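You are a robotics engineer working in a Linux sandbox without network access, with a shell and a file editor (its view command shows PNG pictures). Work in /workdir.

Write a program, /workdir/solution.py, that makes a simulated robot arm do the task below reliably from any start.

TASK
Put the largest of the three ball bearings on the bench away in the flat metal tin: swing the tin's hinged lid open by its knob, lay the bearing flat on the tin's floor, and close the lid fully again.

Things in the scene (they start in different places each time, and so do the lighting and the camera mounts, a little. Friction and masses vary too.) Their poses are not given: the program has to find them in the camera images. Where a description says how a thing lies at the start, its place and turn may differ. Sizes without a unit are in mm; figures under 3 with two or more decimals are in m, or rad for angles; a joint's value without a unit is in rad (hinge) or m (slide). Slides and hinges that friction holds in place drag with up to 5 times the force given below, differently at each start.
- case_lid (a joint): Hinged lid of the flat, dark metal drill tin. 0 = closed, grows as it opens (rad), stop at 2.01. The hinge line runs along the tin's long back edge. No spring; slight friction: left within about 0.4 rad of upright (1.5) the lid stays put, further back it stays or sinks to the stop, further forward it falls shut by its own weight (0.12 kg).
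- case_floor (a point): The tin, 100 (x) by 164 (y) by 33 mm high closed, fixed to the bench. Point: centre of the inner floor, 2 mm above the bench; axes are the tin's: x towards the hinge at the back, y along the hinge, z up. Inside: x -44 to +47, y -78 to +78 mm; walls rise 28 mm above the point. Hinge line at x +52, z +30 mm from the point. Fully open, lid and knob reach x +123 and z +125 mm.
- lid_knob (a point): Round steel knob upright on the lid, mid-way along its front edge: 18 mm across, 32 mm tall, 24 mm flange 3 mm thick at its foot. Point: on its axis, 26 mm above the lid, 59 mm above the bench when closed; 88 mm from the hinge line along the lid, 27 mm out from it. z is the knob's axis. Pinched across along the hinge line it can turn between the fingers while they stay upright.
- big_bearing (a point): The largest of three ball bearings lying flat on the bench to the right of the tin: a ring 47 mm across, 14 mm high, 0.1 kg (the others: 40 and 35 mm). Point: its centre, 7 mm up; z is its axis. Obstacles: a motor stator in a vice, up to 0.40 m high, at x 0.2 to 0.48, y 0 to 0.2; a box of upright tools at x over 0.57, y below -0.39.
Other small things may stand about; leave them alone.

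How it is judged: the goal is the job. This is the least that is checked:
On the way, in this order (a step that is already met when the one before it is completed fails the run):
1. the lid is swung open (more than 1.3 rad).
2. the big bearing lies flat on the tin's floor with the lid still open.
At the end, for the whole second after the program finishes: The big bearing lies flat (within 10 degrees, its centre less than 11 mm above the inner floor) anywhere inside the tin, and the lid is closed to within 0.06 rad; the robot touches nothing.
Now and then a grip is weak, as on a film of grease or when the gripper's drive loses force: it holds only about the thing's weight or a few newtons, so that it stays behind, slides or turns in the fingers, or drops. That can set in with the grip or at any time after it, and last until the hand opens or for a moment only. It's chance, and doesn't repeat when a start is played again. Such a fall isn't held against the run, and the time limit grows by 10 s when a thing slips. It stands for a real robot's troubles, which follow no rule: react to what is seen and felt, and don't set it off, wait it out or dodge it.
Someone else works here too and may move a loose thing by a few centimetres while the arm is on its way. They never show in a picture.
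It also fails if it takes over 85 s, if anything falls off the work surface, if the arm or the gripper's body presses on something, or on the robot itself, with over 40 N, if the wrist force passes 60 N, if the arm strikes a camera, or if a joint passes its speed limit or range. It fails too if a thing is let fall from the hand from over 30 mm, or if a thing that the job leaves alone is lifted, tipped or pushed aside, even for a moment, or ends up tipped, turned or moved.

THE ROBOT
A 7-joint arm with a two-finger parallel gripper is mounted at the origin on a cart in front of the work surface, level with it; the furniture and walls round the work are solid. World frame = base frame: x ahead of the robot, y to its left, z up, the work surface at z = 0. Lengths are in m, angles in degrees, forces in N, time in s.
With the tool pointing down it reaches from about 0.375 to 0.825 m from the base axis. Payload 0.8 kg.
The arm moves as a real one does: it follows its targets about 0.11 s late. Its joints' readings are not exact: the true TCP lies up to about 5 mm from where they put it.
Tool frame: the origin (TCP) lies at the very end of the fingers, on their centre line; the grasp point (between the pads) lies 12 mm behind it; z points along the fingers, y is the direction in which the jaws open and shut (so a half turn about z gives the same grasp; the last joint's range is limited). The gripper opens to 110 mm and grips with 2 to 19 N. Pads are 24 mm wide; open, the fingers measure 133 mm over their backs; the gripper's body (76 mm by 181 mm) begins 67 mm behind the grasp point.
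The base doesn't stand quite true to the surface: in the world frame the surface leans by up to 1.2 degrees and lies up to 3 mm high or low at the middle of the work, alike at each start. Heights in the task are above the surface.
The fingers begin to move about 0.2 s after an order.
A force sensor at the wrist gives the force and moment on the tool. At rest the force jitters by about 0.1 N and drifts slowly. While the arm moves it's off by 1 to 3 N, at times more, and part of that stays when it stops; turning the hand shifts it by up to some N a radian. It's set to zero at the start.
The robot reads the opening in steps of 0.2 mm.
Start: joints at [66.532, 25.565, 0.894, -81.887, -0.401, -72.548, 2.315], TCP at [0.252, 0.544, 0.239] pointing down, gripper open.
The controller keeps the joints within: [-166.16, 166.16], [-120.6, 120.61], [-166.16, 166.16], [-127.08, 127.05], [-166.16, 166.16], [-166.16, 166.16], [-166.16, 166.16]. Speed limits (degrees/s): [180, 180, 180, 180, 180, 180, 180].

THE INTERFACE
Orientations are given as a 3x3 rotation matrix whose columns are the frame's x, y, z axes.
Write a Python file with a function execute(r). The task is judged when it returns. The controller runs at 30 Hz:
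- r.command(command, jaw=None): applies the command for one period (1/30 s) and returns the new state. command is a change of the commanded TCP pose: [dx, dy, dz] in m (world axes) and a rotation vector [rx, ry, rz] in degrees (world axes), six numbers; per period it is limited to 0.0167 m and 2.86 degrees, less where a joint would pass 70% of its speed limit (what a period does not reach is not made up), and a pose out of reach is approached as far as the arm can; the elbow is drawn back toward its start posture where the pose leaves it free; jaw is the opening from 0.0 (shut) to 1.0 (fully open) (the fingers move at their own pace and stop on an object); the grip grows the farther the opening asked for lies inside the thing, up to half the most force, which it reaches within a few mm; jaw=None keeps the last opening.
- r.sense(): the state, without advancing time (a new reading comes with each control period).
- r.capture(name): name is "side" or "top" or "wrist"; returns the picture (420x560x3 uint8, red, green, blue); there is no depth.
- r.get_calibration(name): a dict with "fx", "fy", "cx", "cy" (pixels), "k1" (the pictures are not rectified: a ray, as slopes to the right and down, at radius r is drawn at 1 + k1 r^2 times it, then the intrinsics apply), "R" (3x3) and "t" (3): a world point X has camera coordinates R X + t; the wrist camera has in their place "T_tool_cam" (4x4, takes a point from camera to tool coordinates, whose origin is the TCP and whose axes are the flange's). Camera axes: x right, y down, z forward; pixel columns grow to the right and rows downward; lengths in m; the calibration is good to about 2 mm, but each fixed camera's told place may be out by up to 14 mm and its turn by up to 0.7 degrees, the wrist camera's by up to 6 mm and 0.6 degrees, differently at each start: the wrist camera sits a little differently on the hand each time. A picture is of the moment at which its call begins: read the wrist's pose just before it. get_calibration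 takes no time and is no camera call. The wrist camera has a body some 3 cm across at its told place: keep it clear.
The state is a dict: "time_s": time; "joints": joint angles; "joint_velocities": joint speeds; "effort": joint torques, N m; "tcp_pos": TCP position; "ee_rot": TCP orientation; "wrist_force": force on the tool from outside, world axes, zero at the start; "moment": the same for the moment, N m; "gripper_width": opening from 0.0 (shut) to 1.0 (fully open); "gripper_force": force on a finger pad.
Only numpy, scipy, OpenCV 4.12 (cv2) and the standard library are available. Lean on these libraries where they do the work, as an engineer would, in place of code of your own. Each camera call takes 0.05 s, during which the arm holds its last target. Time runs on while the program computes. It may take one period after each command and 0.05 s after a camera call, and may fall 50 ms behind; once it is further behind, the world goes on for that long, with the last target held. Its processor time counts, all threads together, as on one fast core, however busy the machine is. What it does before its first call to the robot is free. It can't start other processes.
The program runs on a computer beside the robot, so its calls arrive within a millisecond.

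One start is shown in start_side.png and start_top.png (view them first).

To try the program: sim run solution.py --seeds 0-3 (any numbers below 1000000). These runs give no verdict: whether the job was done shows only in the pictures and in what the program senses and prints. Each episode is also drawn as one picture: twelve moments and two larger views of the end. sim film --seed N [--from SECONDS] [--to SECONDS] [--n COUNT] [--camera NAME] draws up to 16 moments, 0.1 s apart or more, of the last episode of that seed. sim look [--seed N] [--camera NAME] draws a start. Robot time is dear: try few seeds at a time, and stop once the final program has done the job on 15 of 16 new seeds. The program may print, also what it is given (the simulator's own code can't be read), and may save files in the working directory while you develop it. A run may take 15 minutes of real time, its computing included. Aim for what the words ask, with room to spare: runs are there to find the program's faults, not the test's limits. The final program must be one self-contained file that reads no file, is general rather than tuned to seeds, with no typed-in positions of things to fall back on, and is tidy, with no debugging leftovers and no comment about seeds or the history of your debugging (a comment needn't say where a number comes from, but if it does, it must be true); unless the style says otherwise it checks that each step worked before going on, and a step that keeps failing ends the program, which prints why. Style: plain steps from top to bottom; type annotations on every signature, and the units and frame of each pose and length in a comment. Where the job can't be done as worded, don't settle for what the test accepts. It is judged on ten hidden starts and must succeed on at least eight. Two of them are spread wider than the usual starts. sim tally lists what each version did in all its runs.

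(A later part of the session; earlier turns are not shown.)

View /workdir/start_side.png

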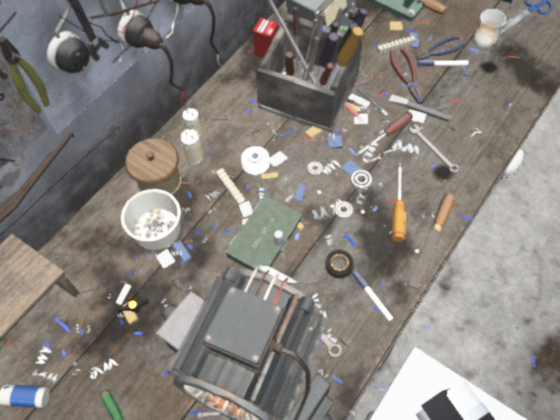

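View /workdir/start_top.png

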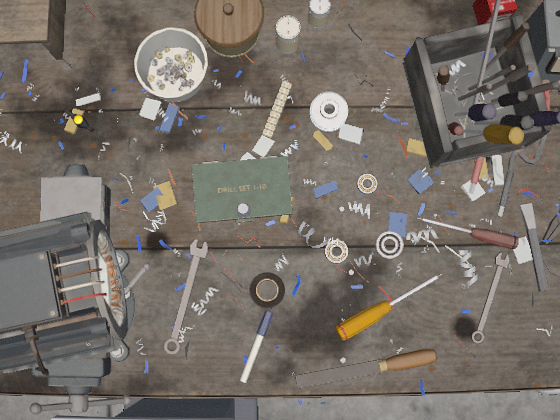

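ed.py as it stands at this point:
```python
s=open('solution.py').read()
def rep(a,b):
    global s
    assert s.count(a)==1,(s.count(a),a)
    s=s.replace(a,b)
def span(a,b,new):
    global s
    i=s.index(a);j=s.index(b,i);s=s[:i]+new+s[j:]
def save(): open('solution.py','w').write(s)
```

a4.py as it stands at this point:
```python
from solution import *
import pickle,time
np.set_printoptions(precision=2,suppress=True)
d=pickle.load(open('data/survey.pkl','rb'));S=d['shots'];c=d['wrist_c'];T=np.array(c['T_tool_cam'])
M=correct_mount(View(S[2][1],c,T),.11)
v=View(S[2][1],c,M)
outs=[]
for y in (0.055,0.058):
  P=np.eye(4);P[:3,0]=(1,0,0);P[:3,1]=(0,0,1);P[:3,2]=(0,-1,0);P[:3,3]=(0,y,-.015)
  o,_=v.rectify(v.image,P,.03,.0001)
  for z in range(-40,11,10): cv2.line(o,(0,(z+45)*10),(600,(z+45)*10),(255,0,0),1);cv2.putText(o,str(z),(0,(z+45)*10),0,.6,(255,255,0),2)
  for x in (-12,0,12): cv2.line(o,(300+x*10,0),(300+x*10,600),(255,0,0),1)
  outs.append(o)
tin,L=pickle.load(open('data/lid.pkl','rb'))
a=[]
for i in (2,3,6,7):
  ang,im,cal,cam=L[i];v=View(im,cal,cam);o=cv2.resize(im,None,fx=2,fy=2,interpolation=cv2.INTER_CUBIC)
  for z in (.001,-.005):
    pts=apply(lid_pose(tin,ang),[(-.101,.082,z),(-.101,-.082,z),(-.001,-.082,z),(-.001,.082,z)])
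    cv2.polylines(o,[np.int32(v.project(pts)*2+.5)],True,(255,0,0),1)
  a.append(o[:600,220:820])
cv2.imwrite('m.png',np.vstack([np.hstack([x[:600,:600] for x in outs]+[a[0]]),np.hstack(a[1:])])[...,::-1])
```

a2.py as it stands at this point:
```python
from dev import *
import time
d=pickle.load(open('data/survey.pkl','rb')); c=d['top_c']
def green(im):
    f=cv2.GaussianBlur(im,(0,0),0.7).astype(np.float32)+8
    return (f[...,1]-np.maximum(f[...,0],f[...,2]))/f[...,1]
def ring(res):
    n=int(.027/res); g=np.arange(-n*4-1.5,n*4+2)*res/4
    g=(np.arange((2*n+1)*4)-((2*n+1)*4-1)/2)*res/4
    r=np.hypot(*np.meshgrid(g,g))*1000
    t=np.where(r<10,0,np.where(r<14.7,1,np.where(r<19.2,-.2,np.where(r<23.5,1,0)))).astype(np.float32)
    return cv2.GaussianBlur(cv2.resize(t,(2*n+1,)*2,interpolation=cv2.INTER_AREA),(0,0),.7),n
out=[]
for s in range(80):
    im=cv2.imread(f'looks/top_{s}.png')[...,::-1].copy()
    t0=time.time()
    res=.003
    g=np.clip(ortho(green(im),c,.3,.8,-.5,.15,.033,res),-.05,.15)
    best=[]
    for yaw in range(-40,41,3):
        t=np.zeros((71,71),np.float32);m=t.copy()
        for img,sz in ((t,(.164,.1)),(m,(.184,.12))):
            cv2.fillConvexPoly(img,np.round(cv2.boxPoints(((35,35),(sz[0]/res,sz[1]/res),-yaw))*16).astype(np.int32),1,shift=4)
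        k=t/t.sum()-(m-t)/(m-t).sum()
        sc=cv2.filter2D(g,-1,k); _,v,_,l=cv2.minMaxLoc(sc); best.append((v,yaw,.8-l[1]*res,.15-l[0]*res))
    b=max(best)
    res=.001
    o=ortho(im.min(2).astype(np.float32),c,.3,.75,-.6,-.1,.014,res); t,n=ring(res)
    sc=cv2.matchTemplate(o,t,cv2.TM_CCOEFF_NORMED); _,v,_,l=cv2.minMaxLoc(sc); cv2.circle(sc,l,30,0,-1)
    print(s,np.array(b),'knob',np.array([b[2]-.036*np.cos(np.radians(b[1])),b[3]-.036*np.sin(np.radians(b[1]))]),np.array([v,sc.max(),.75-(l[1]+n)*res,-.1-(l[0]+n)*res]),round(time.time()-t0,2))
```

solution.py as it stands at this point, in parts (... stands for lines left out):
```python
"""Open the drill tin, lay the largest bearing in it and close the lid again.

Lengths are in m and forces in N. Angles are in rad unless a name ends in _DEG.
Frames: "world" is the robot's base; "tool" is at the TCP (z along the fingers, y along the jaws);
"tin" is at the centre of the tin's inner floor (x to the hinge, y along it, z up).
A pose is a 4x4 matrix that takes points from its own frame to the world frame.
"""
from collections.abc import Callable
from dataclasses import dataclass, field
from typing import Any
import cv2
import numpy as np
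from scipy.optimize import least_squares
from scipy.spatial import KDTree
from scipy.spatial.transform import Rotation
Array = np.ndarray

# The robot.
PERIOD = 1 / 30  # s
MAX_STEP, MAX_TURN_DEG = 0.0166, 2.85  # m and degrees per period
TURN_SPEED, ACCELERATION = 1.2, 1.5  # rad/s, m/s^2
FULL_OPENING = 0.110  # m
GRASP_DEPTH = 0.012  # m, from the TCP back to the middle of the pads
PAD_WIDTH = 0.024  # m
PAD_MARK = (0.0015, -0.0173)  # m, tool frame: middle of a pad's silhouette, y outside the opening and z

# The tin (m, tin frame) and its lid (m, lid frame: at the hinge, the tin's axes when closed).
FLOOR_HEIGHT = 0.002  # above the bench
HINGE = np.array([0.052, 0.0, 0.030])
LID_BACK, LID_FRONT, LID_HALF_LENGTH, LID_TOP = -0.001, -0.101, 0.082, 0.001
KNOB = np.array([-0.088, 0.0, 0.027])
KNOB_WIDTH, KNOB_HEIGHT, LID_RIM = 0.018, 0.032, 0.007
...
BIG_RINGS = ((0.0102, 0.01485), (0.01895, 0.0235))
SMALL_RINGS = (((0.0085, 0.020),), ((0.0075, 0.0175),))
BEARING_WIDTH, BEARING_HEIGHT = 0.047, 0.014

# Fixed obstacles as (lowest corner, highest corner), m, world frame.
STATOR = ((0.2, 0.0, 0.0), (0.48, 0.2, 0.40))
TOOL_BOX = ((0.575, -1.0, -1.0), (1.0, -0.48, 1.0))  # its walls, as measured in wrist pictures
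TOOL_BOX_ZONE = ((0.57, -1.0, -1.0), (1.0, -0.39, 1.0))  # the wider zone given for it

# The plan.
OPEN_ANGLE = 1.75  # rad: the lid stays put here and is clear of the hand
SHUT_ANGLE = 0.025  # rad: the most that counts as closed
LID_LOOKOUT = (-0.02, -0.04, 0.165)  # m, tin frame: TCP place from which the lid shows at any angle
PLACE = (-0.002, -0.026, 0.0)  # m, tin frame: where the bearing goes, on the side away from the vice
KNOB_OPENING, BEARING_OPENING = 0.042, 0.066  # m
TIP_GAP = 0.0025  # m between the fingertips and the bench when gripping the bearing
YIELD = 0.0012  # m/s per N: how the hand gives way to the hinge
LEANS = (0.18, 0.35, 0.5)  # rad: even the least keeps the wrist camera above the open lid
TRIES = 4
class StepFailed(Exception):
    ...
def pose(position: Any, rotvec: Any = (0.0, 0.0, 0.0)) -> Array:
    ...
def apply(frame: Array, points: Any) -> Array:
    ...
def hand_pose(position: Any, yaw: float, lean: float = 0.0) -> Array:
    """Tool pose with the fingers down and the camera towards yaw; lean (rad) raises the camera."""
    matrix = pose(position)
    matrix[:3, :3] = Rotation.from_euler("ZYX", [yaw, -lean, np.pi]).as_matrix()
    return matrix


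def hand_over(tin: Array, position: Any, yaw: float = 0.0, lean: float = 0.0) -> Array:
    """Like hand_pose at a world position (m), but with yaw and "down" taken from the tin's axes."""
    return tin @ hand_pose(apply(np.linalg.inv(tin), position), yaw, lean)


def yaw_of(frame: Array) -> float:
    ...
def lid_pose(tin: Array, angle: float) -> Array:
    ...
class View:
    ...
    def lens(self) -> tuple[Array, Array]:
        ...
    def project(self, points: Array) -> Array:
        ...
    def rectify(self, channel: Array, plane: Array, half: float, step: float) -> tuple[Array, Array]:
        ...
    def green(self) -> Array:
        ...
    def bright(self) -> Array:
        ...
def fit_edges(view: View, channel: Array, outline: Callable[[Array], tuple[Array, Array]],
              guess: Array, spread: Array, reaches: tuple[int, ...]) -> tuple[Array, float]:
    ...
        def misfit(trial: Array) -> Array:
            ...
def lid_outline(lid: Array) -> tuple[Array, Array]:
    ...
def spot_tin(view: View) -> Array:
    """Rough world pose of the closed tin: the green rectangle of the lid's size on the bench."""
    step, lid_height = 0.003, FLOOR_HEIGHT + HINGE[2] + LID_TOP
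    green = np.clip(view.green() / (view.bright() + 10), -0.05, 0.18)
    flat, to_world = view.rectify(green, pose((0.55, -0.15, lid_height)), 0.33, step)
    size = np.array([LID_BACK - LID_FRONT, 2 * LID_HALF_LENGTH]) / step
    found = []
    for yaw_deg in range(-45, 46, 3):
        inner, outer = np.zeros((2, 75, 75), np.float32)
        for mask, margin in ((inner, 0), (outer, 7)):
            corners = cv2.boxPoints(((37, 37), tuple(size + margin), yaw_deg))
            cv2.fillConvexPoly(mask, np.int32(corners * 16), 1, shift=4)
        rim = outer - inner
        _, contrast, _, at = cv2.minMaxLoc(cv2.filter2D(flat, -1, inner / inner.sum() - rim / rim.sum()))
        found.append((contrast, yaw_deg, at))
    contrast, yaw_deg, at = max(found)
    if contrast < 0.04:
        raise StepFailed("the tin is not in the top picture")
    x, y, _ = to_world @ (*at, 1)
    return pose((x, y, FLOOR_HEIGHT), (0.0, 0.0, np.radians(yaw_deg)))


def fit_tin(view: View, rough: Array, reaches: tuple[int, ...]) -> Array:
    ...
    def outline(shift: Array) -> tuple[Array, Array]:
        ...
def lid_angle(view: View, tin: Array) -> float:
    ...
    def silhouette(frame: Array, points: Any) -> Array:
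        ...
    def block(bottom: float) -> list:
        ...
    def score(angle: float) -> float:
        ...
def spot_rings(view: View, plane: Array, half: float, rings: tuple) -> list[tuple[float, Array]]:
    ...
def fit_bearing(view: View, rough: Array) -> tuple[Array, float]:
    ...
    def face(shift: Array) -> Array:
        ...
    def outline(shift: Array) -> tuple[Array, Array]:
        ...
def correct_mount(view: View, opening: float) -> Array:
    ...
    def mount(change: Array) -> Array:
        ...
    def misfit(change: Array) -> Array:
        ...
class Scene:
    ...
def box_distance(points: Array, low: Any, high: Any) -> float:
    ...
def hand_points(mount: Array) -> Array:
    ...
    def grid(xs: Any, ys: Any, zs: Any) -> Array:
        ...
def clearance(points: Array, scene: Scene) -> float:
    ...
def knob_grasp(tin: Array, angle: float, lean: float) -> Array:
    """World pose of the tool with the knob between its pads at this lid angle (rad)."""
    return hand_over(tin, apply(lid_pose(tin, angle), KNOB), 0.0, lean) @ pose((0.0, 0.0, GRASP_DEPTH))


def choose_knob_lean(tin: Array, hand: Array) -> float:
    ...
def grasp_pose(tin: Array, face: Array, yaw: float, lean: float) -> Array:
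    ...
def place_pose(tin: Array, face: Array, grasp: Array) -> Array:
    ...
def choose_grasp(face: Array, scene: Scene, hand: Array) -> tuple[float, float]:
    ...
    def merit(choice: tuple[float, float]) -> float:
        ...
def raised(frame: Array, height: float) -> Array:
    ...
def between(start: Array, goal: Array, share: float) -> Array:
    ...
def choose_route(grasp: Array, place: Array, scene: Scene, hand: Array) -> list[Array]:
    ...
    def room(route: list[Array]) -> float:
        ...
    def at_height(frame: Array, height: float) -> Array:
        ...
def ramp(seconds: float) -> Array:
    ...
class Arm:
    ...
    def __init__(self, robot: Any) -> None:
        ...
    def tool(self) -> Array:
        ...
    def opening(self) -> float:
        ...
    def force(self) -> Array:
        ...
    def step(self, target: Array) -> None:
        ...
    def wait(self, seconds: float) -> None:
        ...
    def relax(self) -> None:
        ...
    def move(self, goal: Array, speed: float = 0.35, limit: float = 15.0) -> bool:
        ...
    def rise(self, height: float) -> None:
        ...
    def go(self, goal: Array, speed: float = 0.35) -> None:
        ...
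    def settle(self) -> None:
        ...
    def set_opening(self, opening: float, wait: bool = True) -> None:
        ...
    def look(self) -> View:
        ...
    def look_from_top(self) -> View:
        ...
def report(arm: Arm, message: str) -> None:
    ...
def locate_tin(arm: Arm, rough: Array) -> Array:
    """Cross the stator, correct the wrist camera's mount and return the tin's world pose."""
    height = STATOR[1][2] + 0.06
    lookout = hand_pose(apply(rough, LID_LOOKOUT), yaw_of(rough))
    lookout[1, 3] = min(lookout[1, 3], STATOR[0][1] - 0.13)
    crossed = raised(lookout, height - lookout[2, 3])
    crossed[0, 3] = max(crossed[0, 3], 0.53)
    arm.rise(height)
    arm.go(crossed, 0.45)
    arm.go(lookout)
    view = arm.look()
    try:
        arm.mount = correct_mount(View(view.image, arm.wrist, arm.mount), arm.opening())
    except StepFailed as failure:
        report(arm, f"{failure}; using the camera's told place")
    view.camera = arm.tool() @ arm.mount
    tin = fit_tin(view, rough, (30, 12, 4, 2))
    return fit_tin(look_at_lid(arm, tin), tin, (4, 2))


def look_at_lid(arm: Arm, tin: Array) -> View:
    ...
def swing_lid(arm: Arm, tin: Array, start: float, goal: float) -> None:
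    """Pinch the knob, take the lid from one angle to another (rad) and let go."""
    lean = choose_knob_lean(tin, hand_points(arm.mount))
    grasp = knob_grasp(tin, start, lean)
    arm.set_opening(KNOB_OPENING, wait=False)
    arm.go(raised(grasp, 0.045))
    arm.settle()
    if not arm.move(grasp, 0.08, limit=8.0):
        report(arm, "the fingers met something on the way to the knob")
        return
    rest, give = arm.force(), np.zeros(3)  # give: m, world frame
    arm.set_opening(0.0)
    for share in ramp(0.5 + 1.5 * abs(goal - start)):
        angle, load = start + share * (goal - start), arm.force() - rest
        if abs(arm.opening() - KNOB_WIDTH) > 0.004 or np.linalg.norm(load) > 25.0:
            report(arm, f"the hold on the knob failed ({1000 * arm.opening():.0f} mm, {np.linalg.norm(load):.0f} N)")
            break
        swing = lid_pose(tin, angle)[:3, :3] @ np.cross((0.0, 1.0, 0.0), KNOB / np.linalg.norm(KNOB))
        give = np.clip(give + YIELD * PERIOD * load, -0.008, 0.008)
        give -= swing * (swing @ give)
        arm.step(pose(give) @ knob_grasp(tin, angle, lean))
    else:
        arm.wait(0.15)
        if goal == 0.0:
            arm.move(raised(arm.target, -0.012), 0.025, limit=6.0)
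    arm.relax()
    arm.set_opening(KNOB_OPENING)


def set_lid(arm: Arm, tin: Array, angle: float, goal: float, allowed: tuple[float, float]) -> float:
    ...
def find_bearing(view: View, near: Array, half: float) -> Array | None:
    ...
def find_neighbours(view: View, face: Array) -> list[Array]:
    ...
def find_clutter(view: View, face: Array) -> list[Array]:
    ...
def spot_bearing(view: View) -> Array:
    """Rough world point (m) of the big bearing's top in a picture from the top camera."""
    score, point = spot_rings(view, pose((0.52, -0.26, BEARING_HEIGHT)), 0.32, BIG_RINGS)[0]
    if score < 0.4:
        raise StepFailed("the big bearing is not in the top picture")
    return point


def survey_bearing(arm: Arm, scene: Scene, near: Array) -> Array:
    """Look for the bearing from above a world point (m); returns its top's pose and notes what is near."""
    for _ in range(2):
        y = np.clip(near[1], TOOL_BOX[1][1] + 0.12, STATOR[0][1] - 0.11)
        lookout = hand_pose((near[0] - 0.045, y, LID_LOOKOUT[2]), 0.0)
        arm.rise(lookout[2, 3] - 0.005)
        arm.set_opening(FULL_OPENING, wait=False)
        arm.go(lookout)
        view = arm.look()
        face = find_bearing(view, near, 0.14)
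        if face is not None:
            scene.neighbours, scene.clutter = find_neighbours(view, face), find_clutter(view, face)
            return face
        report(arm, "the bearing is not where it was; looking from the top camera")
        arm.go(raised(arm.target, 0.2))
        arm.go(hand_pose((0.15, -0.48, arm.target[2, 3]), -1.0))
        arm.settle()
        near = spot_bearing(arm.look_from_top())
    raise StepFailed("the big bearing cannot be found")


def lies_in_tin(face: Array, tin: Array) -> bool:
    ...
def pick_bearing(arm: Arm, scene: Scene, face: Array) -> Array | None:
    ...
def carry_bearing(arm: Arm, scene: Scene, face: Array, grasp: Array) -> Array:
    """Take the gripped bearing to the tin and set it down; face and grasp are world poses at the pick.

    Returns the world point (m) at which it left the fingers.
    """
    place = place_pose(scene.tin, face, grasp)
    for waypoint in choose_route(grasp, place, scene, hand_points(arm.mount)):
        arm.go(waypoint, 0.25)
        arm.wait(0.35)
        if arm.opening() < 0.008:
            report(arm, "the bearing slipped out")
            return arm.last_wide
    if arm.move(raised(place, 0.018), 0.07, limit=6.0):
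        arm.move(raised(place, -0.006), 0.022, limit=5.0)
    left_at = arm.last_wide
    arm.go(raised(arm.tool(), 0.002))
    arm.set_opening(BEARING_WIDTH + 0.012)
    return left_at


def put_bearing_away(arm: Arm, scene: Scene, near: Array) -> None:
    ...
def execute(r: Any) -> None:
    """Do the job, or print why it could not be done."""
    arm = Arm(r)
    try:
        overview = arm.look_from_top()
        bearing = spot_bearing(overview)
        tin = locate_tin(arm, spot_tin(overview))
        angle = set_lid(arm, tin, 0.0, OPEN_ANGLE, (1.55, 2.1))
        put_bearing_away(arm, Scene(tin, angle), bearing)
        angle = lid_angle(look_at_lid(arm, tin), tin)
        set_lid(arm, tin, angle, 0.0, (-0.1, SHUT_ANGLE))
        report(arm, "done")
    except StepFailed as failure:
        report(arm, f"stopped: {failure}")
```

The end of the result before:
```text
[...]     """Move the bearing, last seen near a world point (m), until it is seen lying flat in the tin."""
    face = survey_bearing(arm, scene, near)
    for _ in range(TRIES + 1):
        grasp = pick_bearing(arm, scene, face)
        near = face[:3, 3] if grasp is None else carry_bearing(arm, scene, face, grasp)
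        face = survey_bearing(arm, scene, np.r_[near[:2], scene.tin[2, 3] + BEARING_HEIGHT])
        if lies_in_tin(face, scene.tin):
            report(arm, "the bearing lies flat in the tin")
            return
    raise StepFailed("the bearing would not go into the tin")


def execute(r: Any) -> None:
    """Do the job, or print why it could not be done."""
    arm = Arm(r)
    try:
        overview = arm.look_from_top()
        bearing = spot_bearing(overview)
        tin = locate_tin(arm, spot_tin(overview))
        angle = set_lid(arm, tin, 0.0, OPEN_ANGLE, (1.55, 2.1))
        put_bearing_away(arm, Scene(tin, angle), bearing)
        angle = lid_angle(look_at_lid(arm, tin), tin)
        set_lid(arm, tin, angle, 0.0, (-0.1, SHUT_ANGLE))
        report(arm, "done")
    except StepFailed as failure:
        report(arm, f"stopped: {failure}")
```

```bash
cd /workdir; python3 - <<'E'
import ed
from ed import *
ed.s=ed.s.replace("hand_over(","hand_pose_by_tin(")
rep("from the TCP back to the middle of the pads","from the TCP back to the grasp point")
rep('''    if arm.move(raised(place, 0.018), 0.07, limit=6.0):
        arm.move(raised(place, -0.006), 0.022, limit=5.0)
''','''    arm.move(raised(place, 0.018), 0.07, limit=6.0)
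    arm.move(raised(place, -0.006), 0.022, limit=5.0)  # until the floor is felt
''')
rep("            arm.move(raised(arm.target, -0.012), 0.025, limit=6.0)","            arm.move(raised(arm.target, -0.012), 0.025, limit=6.0)  # until the lid is felt to seat")
rep("pose((0.55, -0.15, lid_height)), 0.33, step","pose((*SEARCH_CENTRE, lid_height)), SEARCH_HALF, step")
rep("pose((0.52, -0.26, BEARING_HEIGHT)), 0.32,","pose((*SEARCH_CENTRE, BEARING_HEIGHT)), SEARCH_HALF,")
rep("# The plan.\n","# The plan.\nSEARCH_CENTRE, SEARCH_HALF = (0.53, -0.22), 0.34  # m, world frame: the square searched from the top camera\nOUT_OF_SIGHT = (0.15, -0.48, 0.36)  # m, world frame: TCP place that leaves that square in plain view\n")
rep('''        arm.go(raised(arm.target, 0.2))
        arm.go(hand_pose((0.15, -0.48, arm.target[2, 3]), -1.0))
''','''        arm.rise(OUT_OF_SIGHT[2])
        arm.go(hand_pose(OUT_OF_SIGHT, -1.0))
''')
rep("    crossed[0, 3] = max(crossed[0, 3], 0.53)","    crossed[0, 3] = max(crossed[0, 3], STATOR[1][0] + 0.05)")
rep('''        overview = arm.look_from_top()
        bearing = spot_bearing(overview)
        tin = locate_tin(arm, spot_tin(overview))
        angle = set_lid(arm, tin, 0.0, OPEN_ANGLE, (1.55, 2.1))
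        put_bearing_away(arm, Scene(tin, angle), bearing)
        angle''','''        # 1. Find things: roughly from the top camera, then the tin exactly from the wrist.
        overview = arm.look_from_top()
        bearing = spot_bearing(overview)  # m, world frame
        tin = locate_tin(arm, spot_tin(overview))  # world pose

        # 2. Swing the lid open by its knob.
        angle = set_lid(arm, tin, 0.0, OPEN_ANGLE, (1.55, 2.1))

        # 3. Lay the big bearing on the tin's floor.
        put_bearing_away(arm, Scene(tin, angle), bearing)

        # 4. Close the lid; the hand ends well above it.
        angle''')
rep("Angles are in rad unless a name ends in _DEG.","Angles are in rad unless a name ends in \"deg\".")
save()
E
awk 'length>120' solution.py; python3 - <<'E'
from solution import *
import pickle
d=pickle.load(open('data/survey.pkl','rb'));tc=pose(d['top_c']['t']);tc[:3,:3]=d['top_c']['R'];out=[]
for s in range(80):
    v=View(cv2.imread(f'looks/top_{s}.png')[...,::-1].copy(),d['top_c'],np.linalg.inv(tc));tin=spot_tin(v);r=spot_rings(v,pose((*SEARCH_CENTRE,.014)),SEARCH_HALF,BIG_RINGS)
    out.append((r[0][0],r[1][0],*tin[:2,3],yaw_of(tin)))
np.set_printoptions(precision=3,suppress=True);print(np.min(out,0),np.max(out,0))
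E
sim run solution.py --seeds 1000-1003
```

```text
[ 0.676  0.365  0.472 -0.275 -0.209] [ 0.93   0.474  0.619 -0.026  0.209]
seed 1000: ran (39.21 s, 0.06 s of it while the program computed)
  peaks (forces smoothed over 0.04 s; joint_speed as a share of its limit): {'wrist_N': 10.28, 'joint_speed': 0.36}; upsets: ['bearing_a was moved 30 mm at 4.9 s']
  printed:
     14.3 s  the lid stands at 1.760 rad
     19.2 s  gripping the bearing at yaw -80 deg with 18 mm of room
     28.6 s  the bearing lies flat in the tin
     37.9 s  the lid stands at -0.002 rad
     37.9 s  done
seed 1001: ran (37.63 s, 0.05 s of it while the program computed)
  peaks (forces smoothed over 0.04 s; joint_speed as a share of its limit): {'wrist_N': 12.74, 'joint_speed': 0.36}; upsets: ['bearing_a was moved 31 mm at 14.7 s']
  printed:
     14.1 s  the lid stands at 1.785 rad
     18.0 s  gripping the bearing at yaw -40 deg with 43 mm of room
     26.9 s  the bearing lies flat in the tin
     36.3 s  the lid stands at 0.000 rad
     36.3 s  done
seed 1002: ran (38.47 s, 0.05 s of it while the program computed)
  peaks (forces smoothed over 0.04 s; joint_speed as a share of its limit): {'wrist_N': 13.88, 'joint_speed': 0.3}
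  printed:
     14.1 s  the lid stands at 1.780 rad
     18.2 s  gripping the bearing at yaw -30 deg with 22 mm of room
     27.7 s  the bearing lies flat in the tin
     37.1 s  the lid stands at -0.001 rad
     37.1 s  done
seed 1003: ran (37.3 s, 0.05 s of it while the program computed)
  peaks (forces smoothed over 0.04 s; joint_speed as a share of its limit): {'wrist_N': 12.73, 'joint_speed': 0.39}; upsets: ['bearing_a was moved 34 mm at 4.7 s']
  printed:
     13.8 s  the lid stands at 1.775 rad
     17.9 s  gripping the bearing at yaw 40 deg with 45 mm of room
     26.6 s  the bearing lies flat in the tin
     36.0 s  the lid stands at -0.000 rad
     36.0 s  done
seed 1000 drawn, picture: /workdir/pics/film_24_1000.png
seed 1001 drawn, picture: /workdir/pics/film_24_1001.png
seed 1002 drawn, picture: /workdir/pics/film_24_1002.png
seed 1003 drawn, picture: /workdir/pics/film_24_1003.png
4 run
```

View /workdir/pics/film_24_1000.png

```bash
cd /workdir; sim run solution.py --seeds 1004-1009 | grep -v drawn
```

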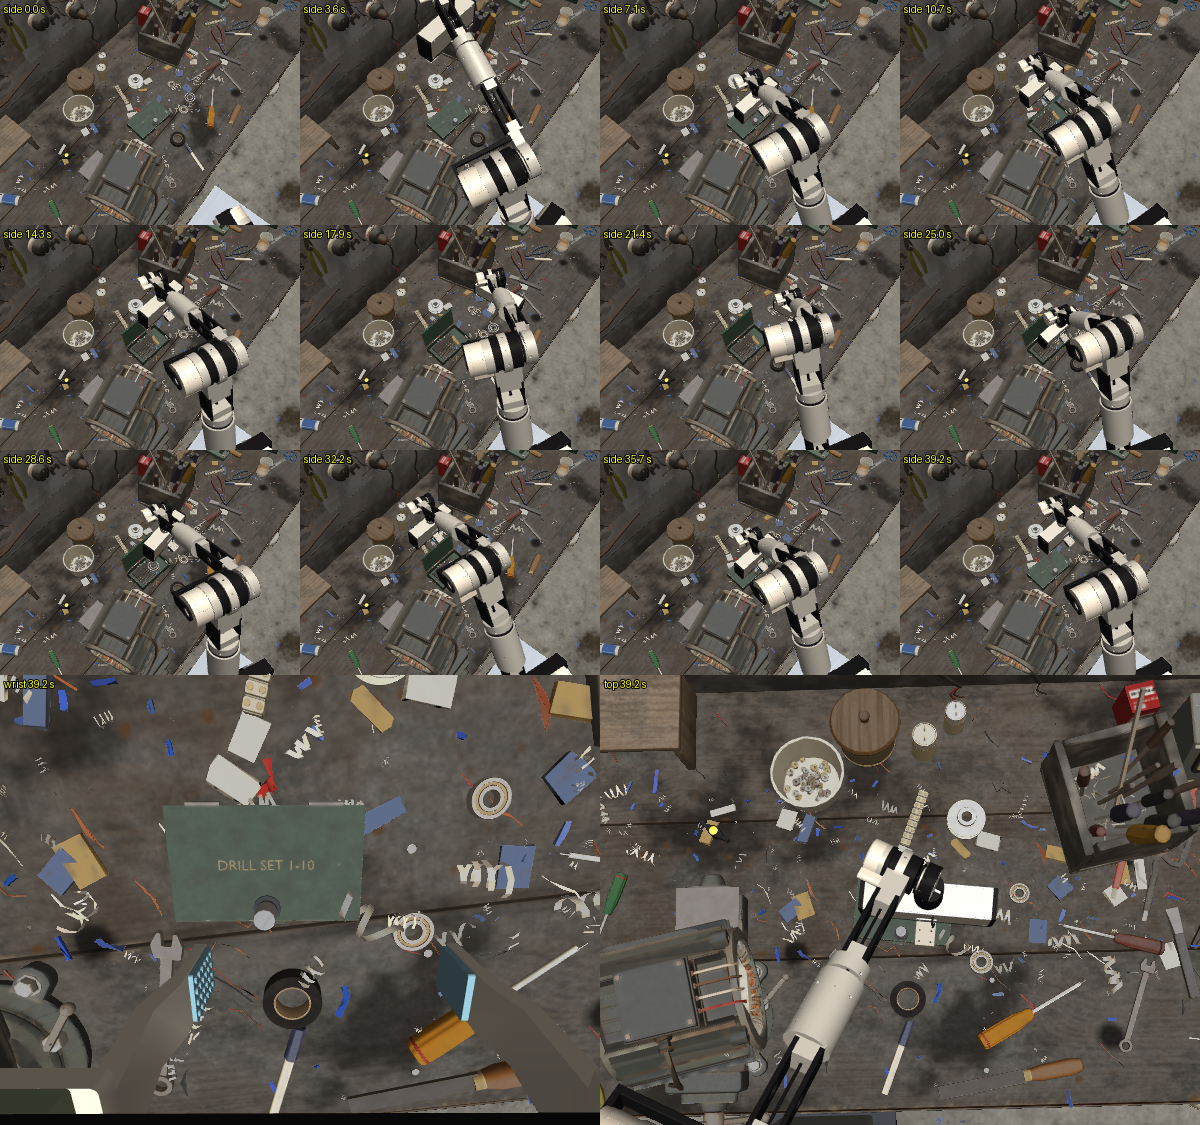

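```text
seed 1004: ran (37.28 s)
  peaks (forces smoothed over 0.04 s; joint_speed as a share of its limit): {'wrist_N': 15.21, 'joint_speed': 0.26}; upsets: ['bearing_a was moved 32 mm at 4.9 s']
  printed:
     14.2 s  the lid stands at 1.780 rad
     17.6 s  gripping the bearing at yaw 0 deg with 30 mm of room
     26.5 s  the bearing lies flat in the tin
     35.9 s  the lid stands at 0.002 rad
     35.9 s  done
seed 1005: ran (37.0 s, 0.05 s of it while the program computed)
  peaks (forces smoothed over 0.04 s; joint_speed as a share of its limit): {'wrist_N': 11.9, 'joint_speed': 0.36}
  printed:
     14.5 s  the lid stands at 1.770 rad
     18.0 s  gripping the bearing at yaw 20 deg with 14 mm of room
     26.4 s  the bearing lies flat in the tin
     35.6 s  the lid stands at 0.001 rad
     35.6 s  done
seed 1006: ran (36.4 s, 0.05 s of it while the program computed)
  peaks (forces smoothed over 0.04 s; joint_speed as a share of its limit): {'wrist_N': 11.35, 'joint_speed': 0.39}; upsets: ['bearing_a was moved 27 mm at 5.0 s']
  printed:
     14.2 s  the lid stands at 1.765 rad
     17.6 s  gripping the bearing at yaw 20 deg with 19 mm of room
     25.8 s  the bearing lies flat in the tin
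     35.0 s  the lid stands at 0.001 rad
     35.0 s  done
seed 1007: ran (40.35 s)
  peaks (forces smoothed over 0.04 s; joint_speed as a share of its limit): {'wrist_N': 13.42, 'joint_speed': 0.37}; upsets: ['bearing_a was moved 19 mm at 4.8 s']
  printed:
     14.4 s  the lid stands at 1.765 rad
     19.0 s  gripping the bearing at yaw 90 deg with 18 mm of room
     29.7 s  the bearing lies flat in the tin
     39.0 s  the lid stands at 0.002 rad
     39.0 s  done
seed 1008: ran (36.74 s, 0.06 s of it while the program computed)
  peaks (forces smoothed over 0.04 s; joint_speed as a share of its limit): {'wrist_N': 14.52, 'joint_speed': 0.28}; upsets: ['bearing_a was moved 19 mm at 4.8 s']
  printed:
     14.2 s  the lid stands at 1.775 rad
     17.5 s  gripping the bearing at yaw 0 deg with 30 mm of room
     26.0 s  the bearing lies flat in the tin
     35.4 s  the lid stands at -0.001 rad
     35.4 s  done
seed 1009: ran (38.98 s, 0.06 s of it while the program computed)
  peaks (forces smoothed over 0.04 s; joint_speed as a share of its limit): {'wrist_N': 13.17, 'joint_speed': 0.37}; upsets: ['bearing_a was moved 32 mm at 5.0 s']
  printed:
     14.3 s  the lid stands at 1.775 rad
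     18.9 s  gripping the bearing at yaw -70 deg with 19 mm of room
     28.2 s  the bearing lies flat in the tin
     37.6 s  the lid stands at 0.005 rad
     37.6 s  done
6 run
```

```bash
cd /workdir; sim run solution.py --seeds 1010-1015 | grep -v drawn; python3 - <<'E'
import cv2,glob,numpy as np
ims=[]
for s in range(1000,1016):
    im=cv2.imread(glob.glob(f'pics/film_*_{s}.png')[0])[675:,:600];im=cv2.resize(im,(480,360),interpolation=cv2.INTER_AREA);cv2.putText(im,str(s),(400,20),0,.7,(0,255,255),2);ims.append(im)
cv2.imwrite('m.png',np.vstack([np.hstack(ims[i:i+4]) for i in range(0,16,4)]))
E
sim tally
```

View /workdir/m.png

```text
seed 1010: ran (37.13 s, 0.05 s of it while the program computed)
  peaks (forces smoothed over 0.04 s; joint_speed as a share of its limit): {'wrist_N': 12.58, 'joint_speed': 0.27}
  printed:
     14.2 s  the lid stands at 1.760 rad
     17.7 s  gripping the bearing at yaw -20 deg with 33 mm of room
     26.4 s  the bearing lies flat in the tin
     35.8 s  the lid stands at -0.001 rad
     35.8 s  done
seed 1011: ran (38.34 s, 0.06 s of it while the program computed)
  peaks (forces smoothed over 0.04 s; joint_speed as a share of its limit): {'wrist_N': 10.74, 'joint_speed': 0.35}; upsets: ['bearing_a was moved 32 mm at 5.1 s']
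  printed:
     14.4 s  the lid stands at 1.770 rad
     18.8 s  gripping the bearing at yaw -60 deg with 19 mm of room
     27.7 s  the bearing lies flat in the tin
     37.0 s  the lid stands at -0.002 rad
     37.0 s  done
seed 1012: ran (37.8 s, 0.05 s of it while the program computed)
  peaks (forces smoothed over 0.04 s; joint_speed as a share of its limit): {'wrist_N': 15.83, 'joint_speed': 0.25}
  printed:
     14.1 s  the lid stands at 1.770 rad
     17.7 s  gripping the bearing at yaw 0 deg with 36 mm of room
     27.0 s  the bearing lies flat in the tin
     36.5 s  the lid stands at -0.002 rad
     36.5 s  done
seed 1013: ran (37.05 s)
  peaks (forces smoothed over 0.04 s; joint_speed as a share of its limit): {'wrist_N': 11.35, 'joint_speed': 0.26}; upsets: ['bearing_a was moved 30 mm at 7.4 s']
  printed:
     14.0 s  the lid stands at 1.770 rad
     17.6 s  gripping the bearing at yaw 0 deg with 27 mm of room
     26.4 s  the bearing lies flat in the tin
     35.7 s  the lid stands at -0.001 rad
     35.7 s  done
seed 1014: ran (37.55 s)
  peaks (forces smoothed over 0.04 s; joint_speed as a share of its limit): {'wrist_N': 12.33, 'joint_speed': 0.29}
  printed:
     14.1 s  the lid stands at 1.780 rad
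     17.9 s  gripping the bearing at yaw -40 deg with 21 mm of room
     26.9 s  the bearing lies flat in the tin
     36.2 s  the lid stands at 0.001 rad
     36.2 s  done
seed 1015: ran (37.05 s)
  peaks (forces smoothed over 0.04 s; joint_speed as a share of its limit): {'wrist_N': 12.32, 'joint_speed': 0.39}; upsets: ['bearing_a was moved 29 mm at 6.4 s']
  printed:
     14.3 s  the lid stands at 1.775 rad
     17.7 s  gripping the bearing at yaw 30 deg with 8 mm of room
     26.4 s  the bearing lies flat in the tin
     35.7 s  the lid stands at -0.000 rad
     35.7 s  done
6 run
versions 1-2: 2 runs
version 3, probe.py: 1 runs, on seeds 2; peak wrist force 10 N, highest fall 0 mm, largest shift of a thing to be left alone 0 mm
version 4, trial.py: 2 runs, on seeds 0-1; peak wrist force 11 N, highest fall 0 mm, largest shift of a thing to be left alone 0 mm
version 5, trial.py: 4 runs, on seeds 4,10,41,78; peak wrist force 39 N, highest fall 0 mm, largest shift of a thing to be left alone 0 mm
version 6, trial.py: 3 runs, on seeds 4,41,78; peak wrist force 14 N, highest fall 0 mm, largest shift of a thing to be left alone 0 mm
version 7, trial_inj.py: 1 runs, on seeds 78; peak wrist force 22 N, highest fall 30 mm, largest shift of a thing to be left alone 0 mm
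version 8, trial_inj.py: 1 runs, on seeds 70; peak wrist force 18 N, highest fall 14 mm, largest shift of a thing to be left alone 0 mm
version 9, trial_inj.py: 1 runs, on seeds 0; peak wrist force 13 N, highest fall 45 mm, largest shift of a thing to be left alone 0 mm
version 10, trial_inj.py: 2 runs, on seeds 0,3; peak wrist force 14 N, highest fall 45 mm, largest shift of a thing to be left alone 0 mm
version 11, trial_inj.py: 1 runs, on seeds 0; peak wrist force 14 N, highest fall 16 mm, largest shift of a thing to be left alone 0 mm
version 12, trial_inj.py: 1 runs, on seeds 3; peak wrist force 16 N, highest fall 19 mm, largest shift of a thing to be left alone 0 mm
version 13, trial_inj.py: 1 runs, on seeds 23; peak wrist force 12 N, highest fall 14 mm, largest shift of a thing to be left alone 0 mm
version 14, solution.py as it stands: 16 runs, on seeds 1000-1015; peak wrist force 16 N, highest fall 0 mm, largest shift of a thing to be left alone 0 mm
```

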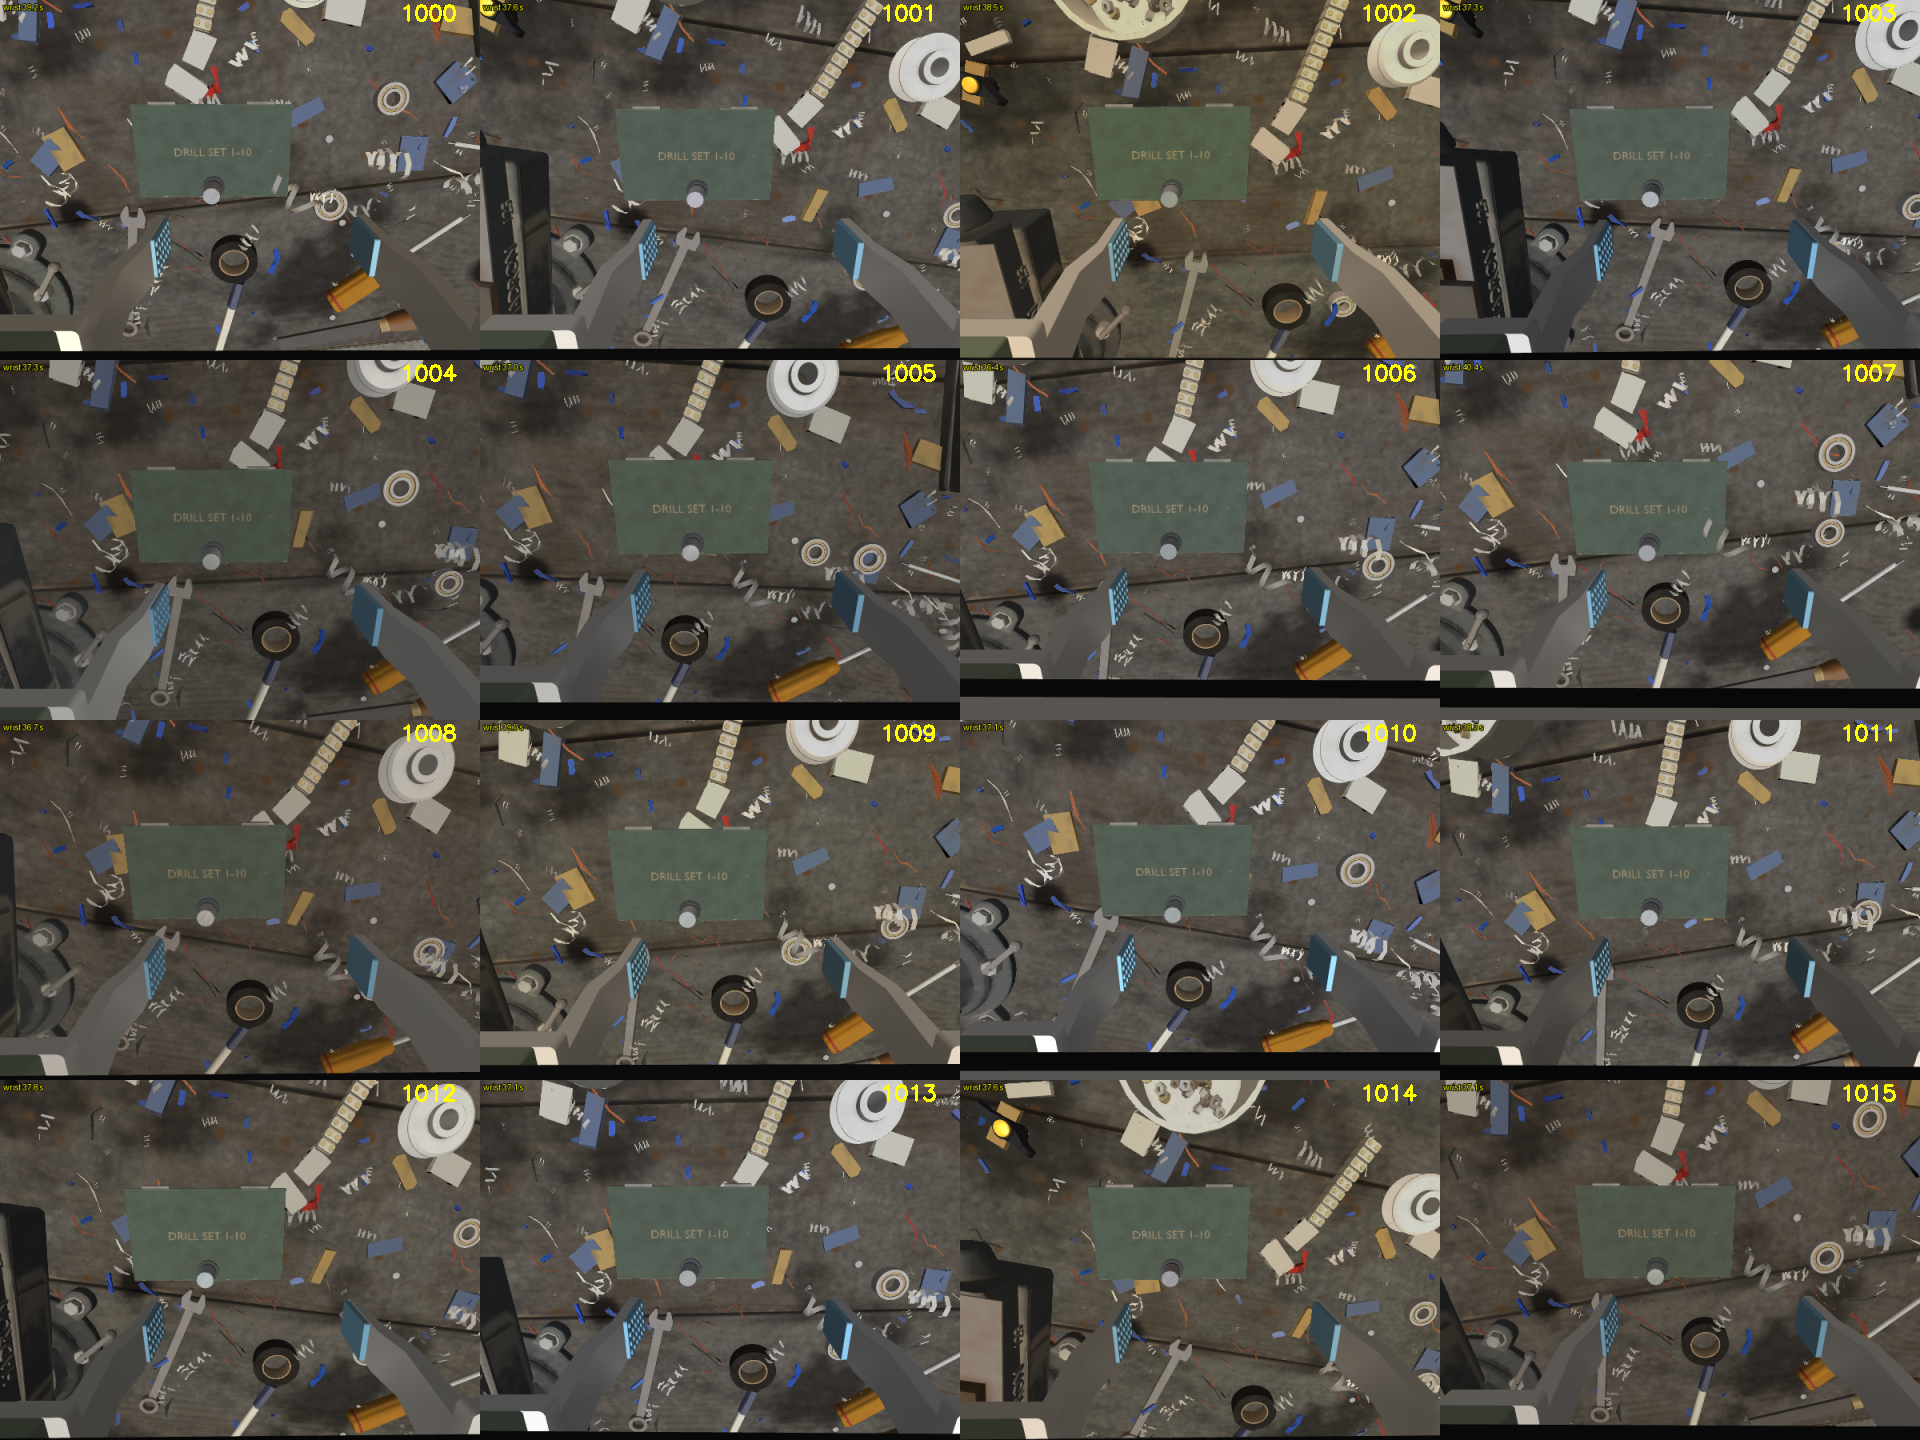

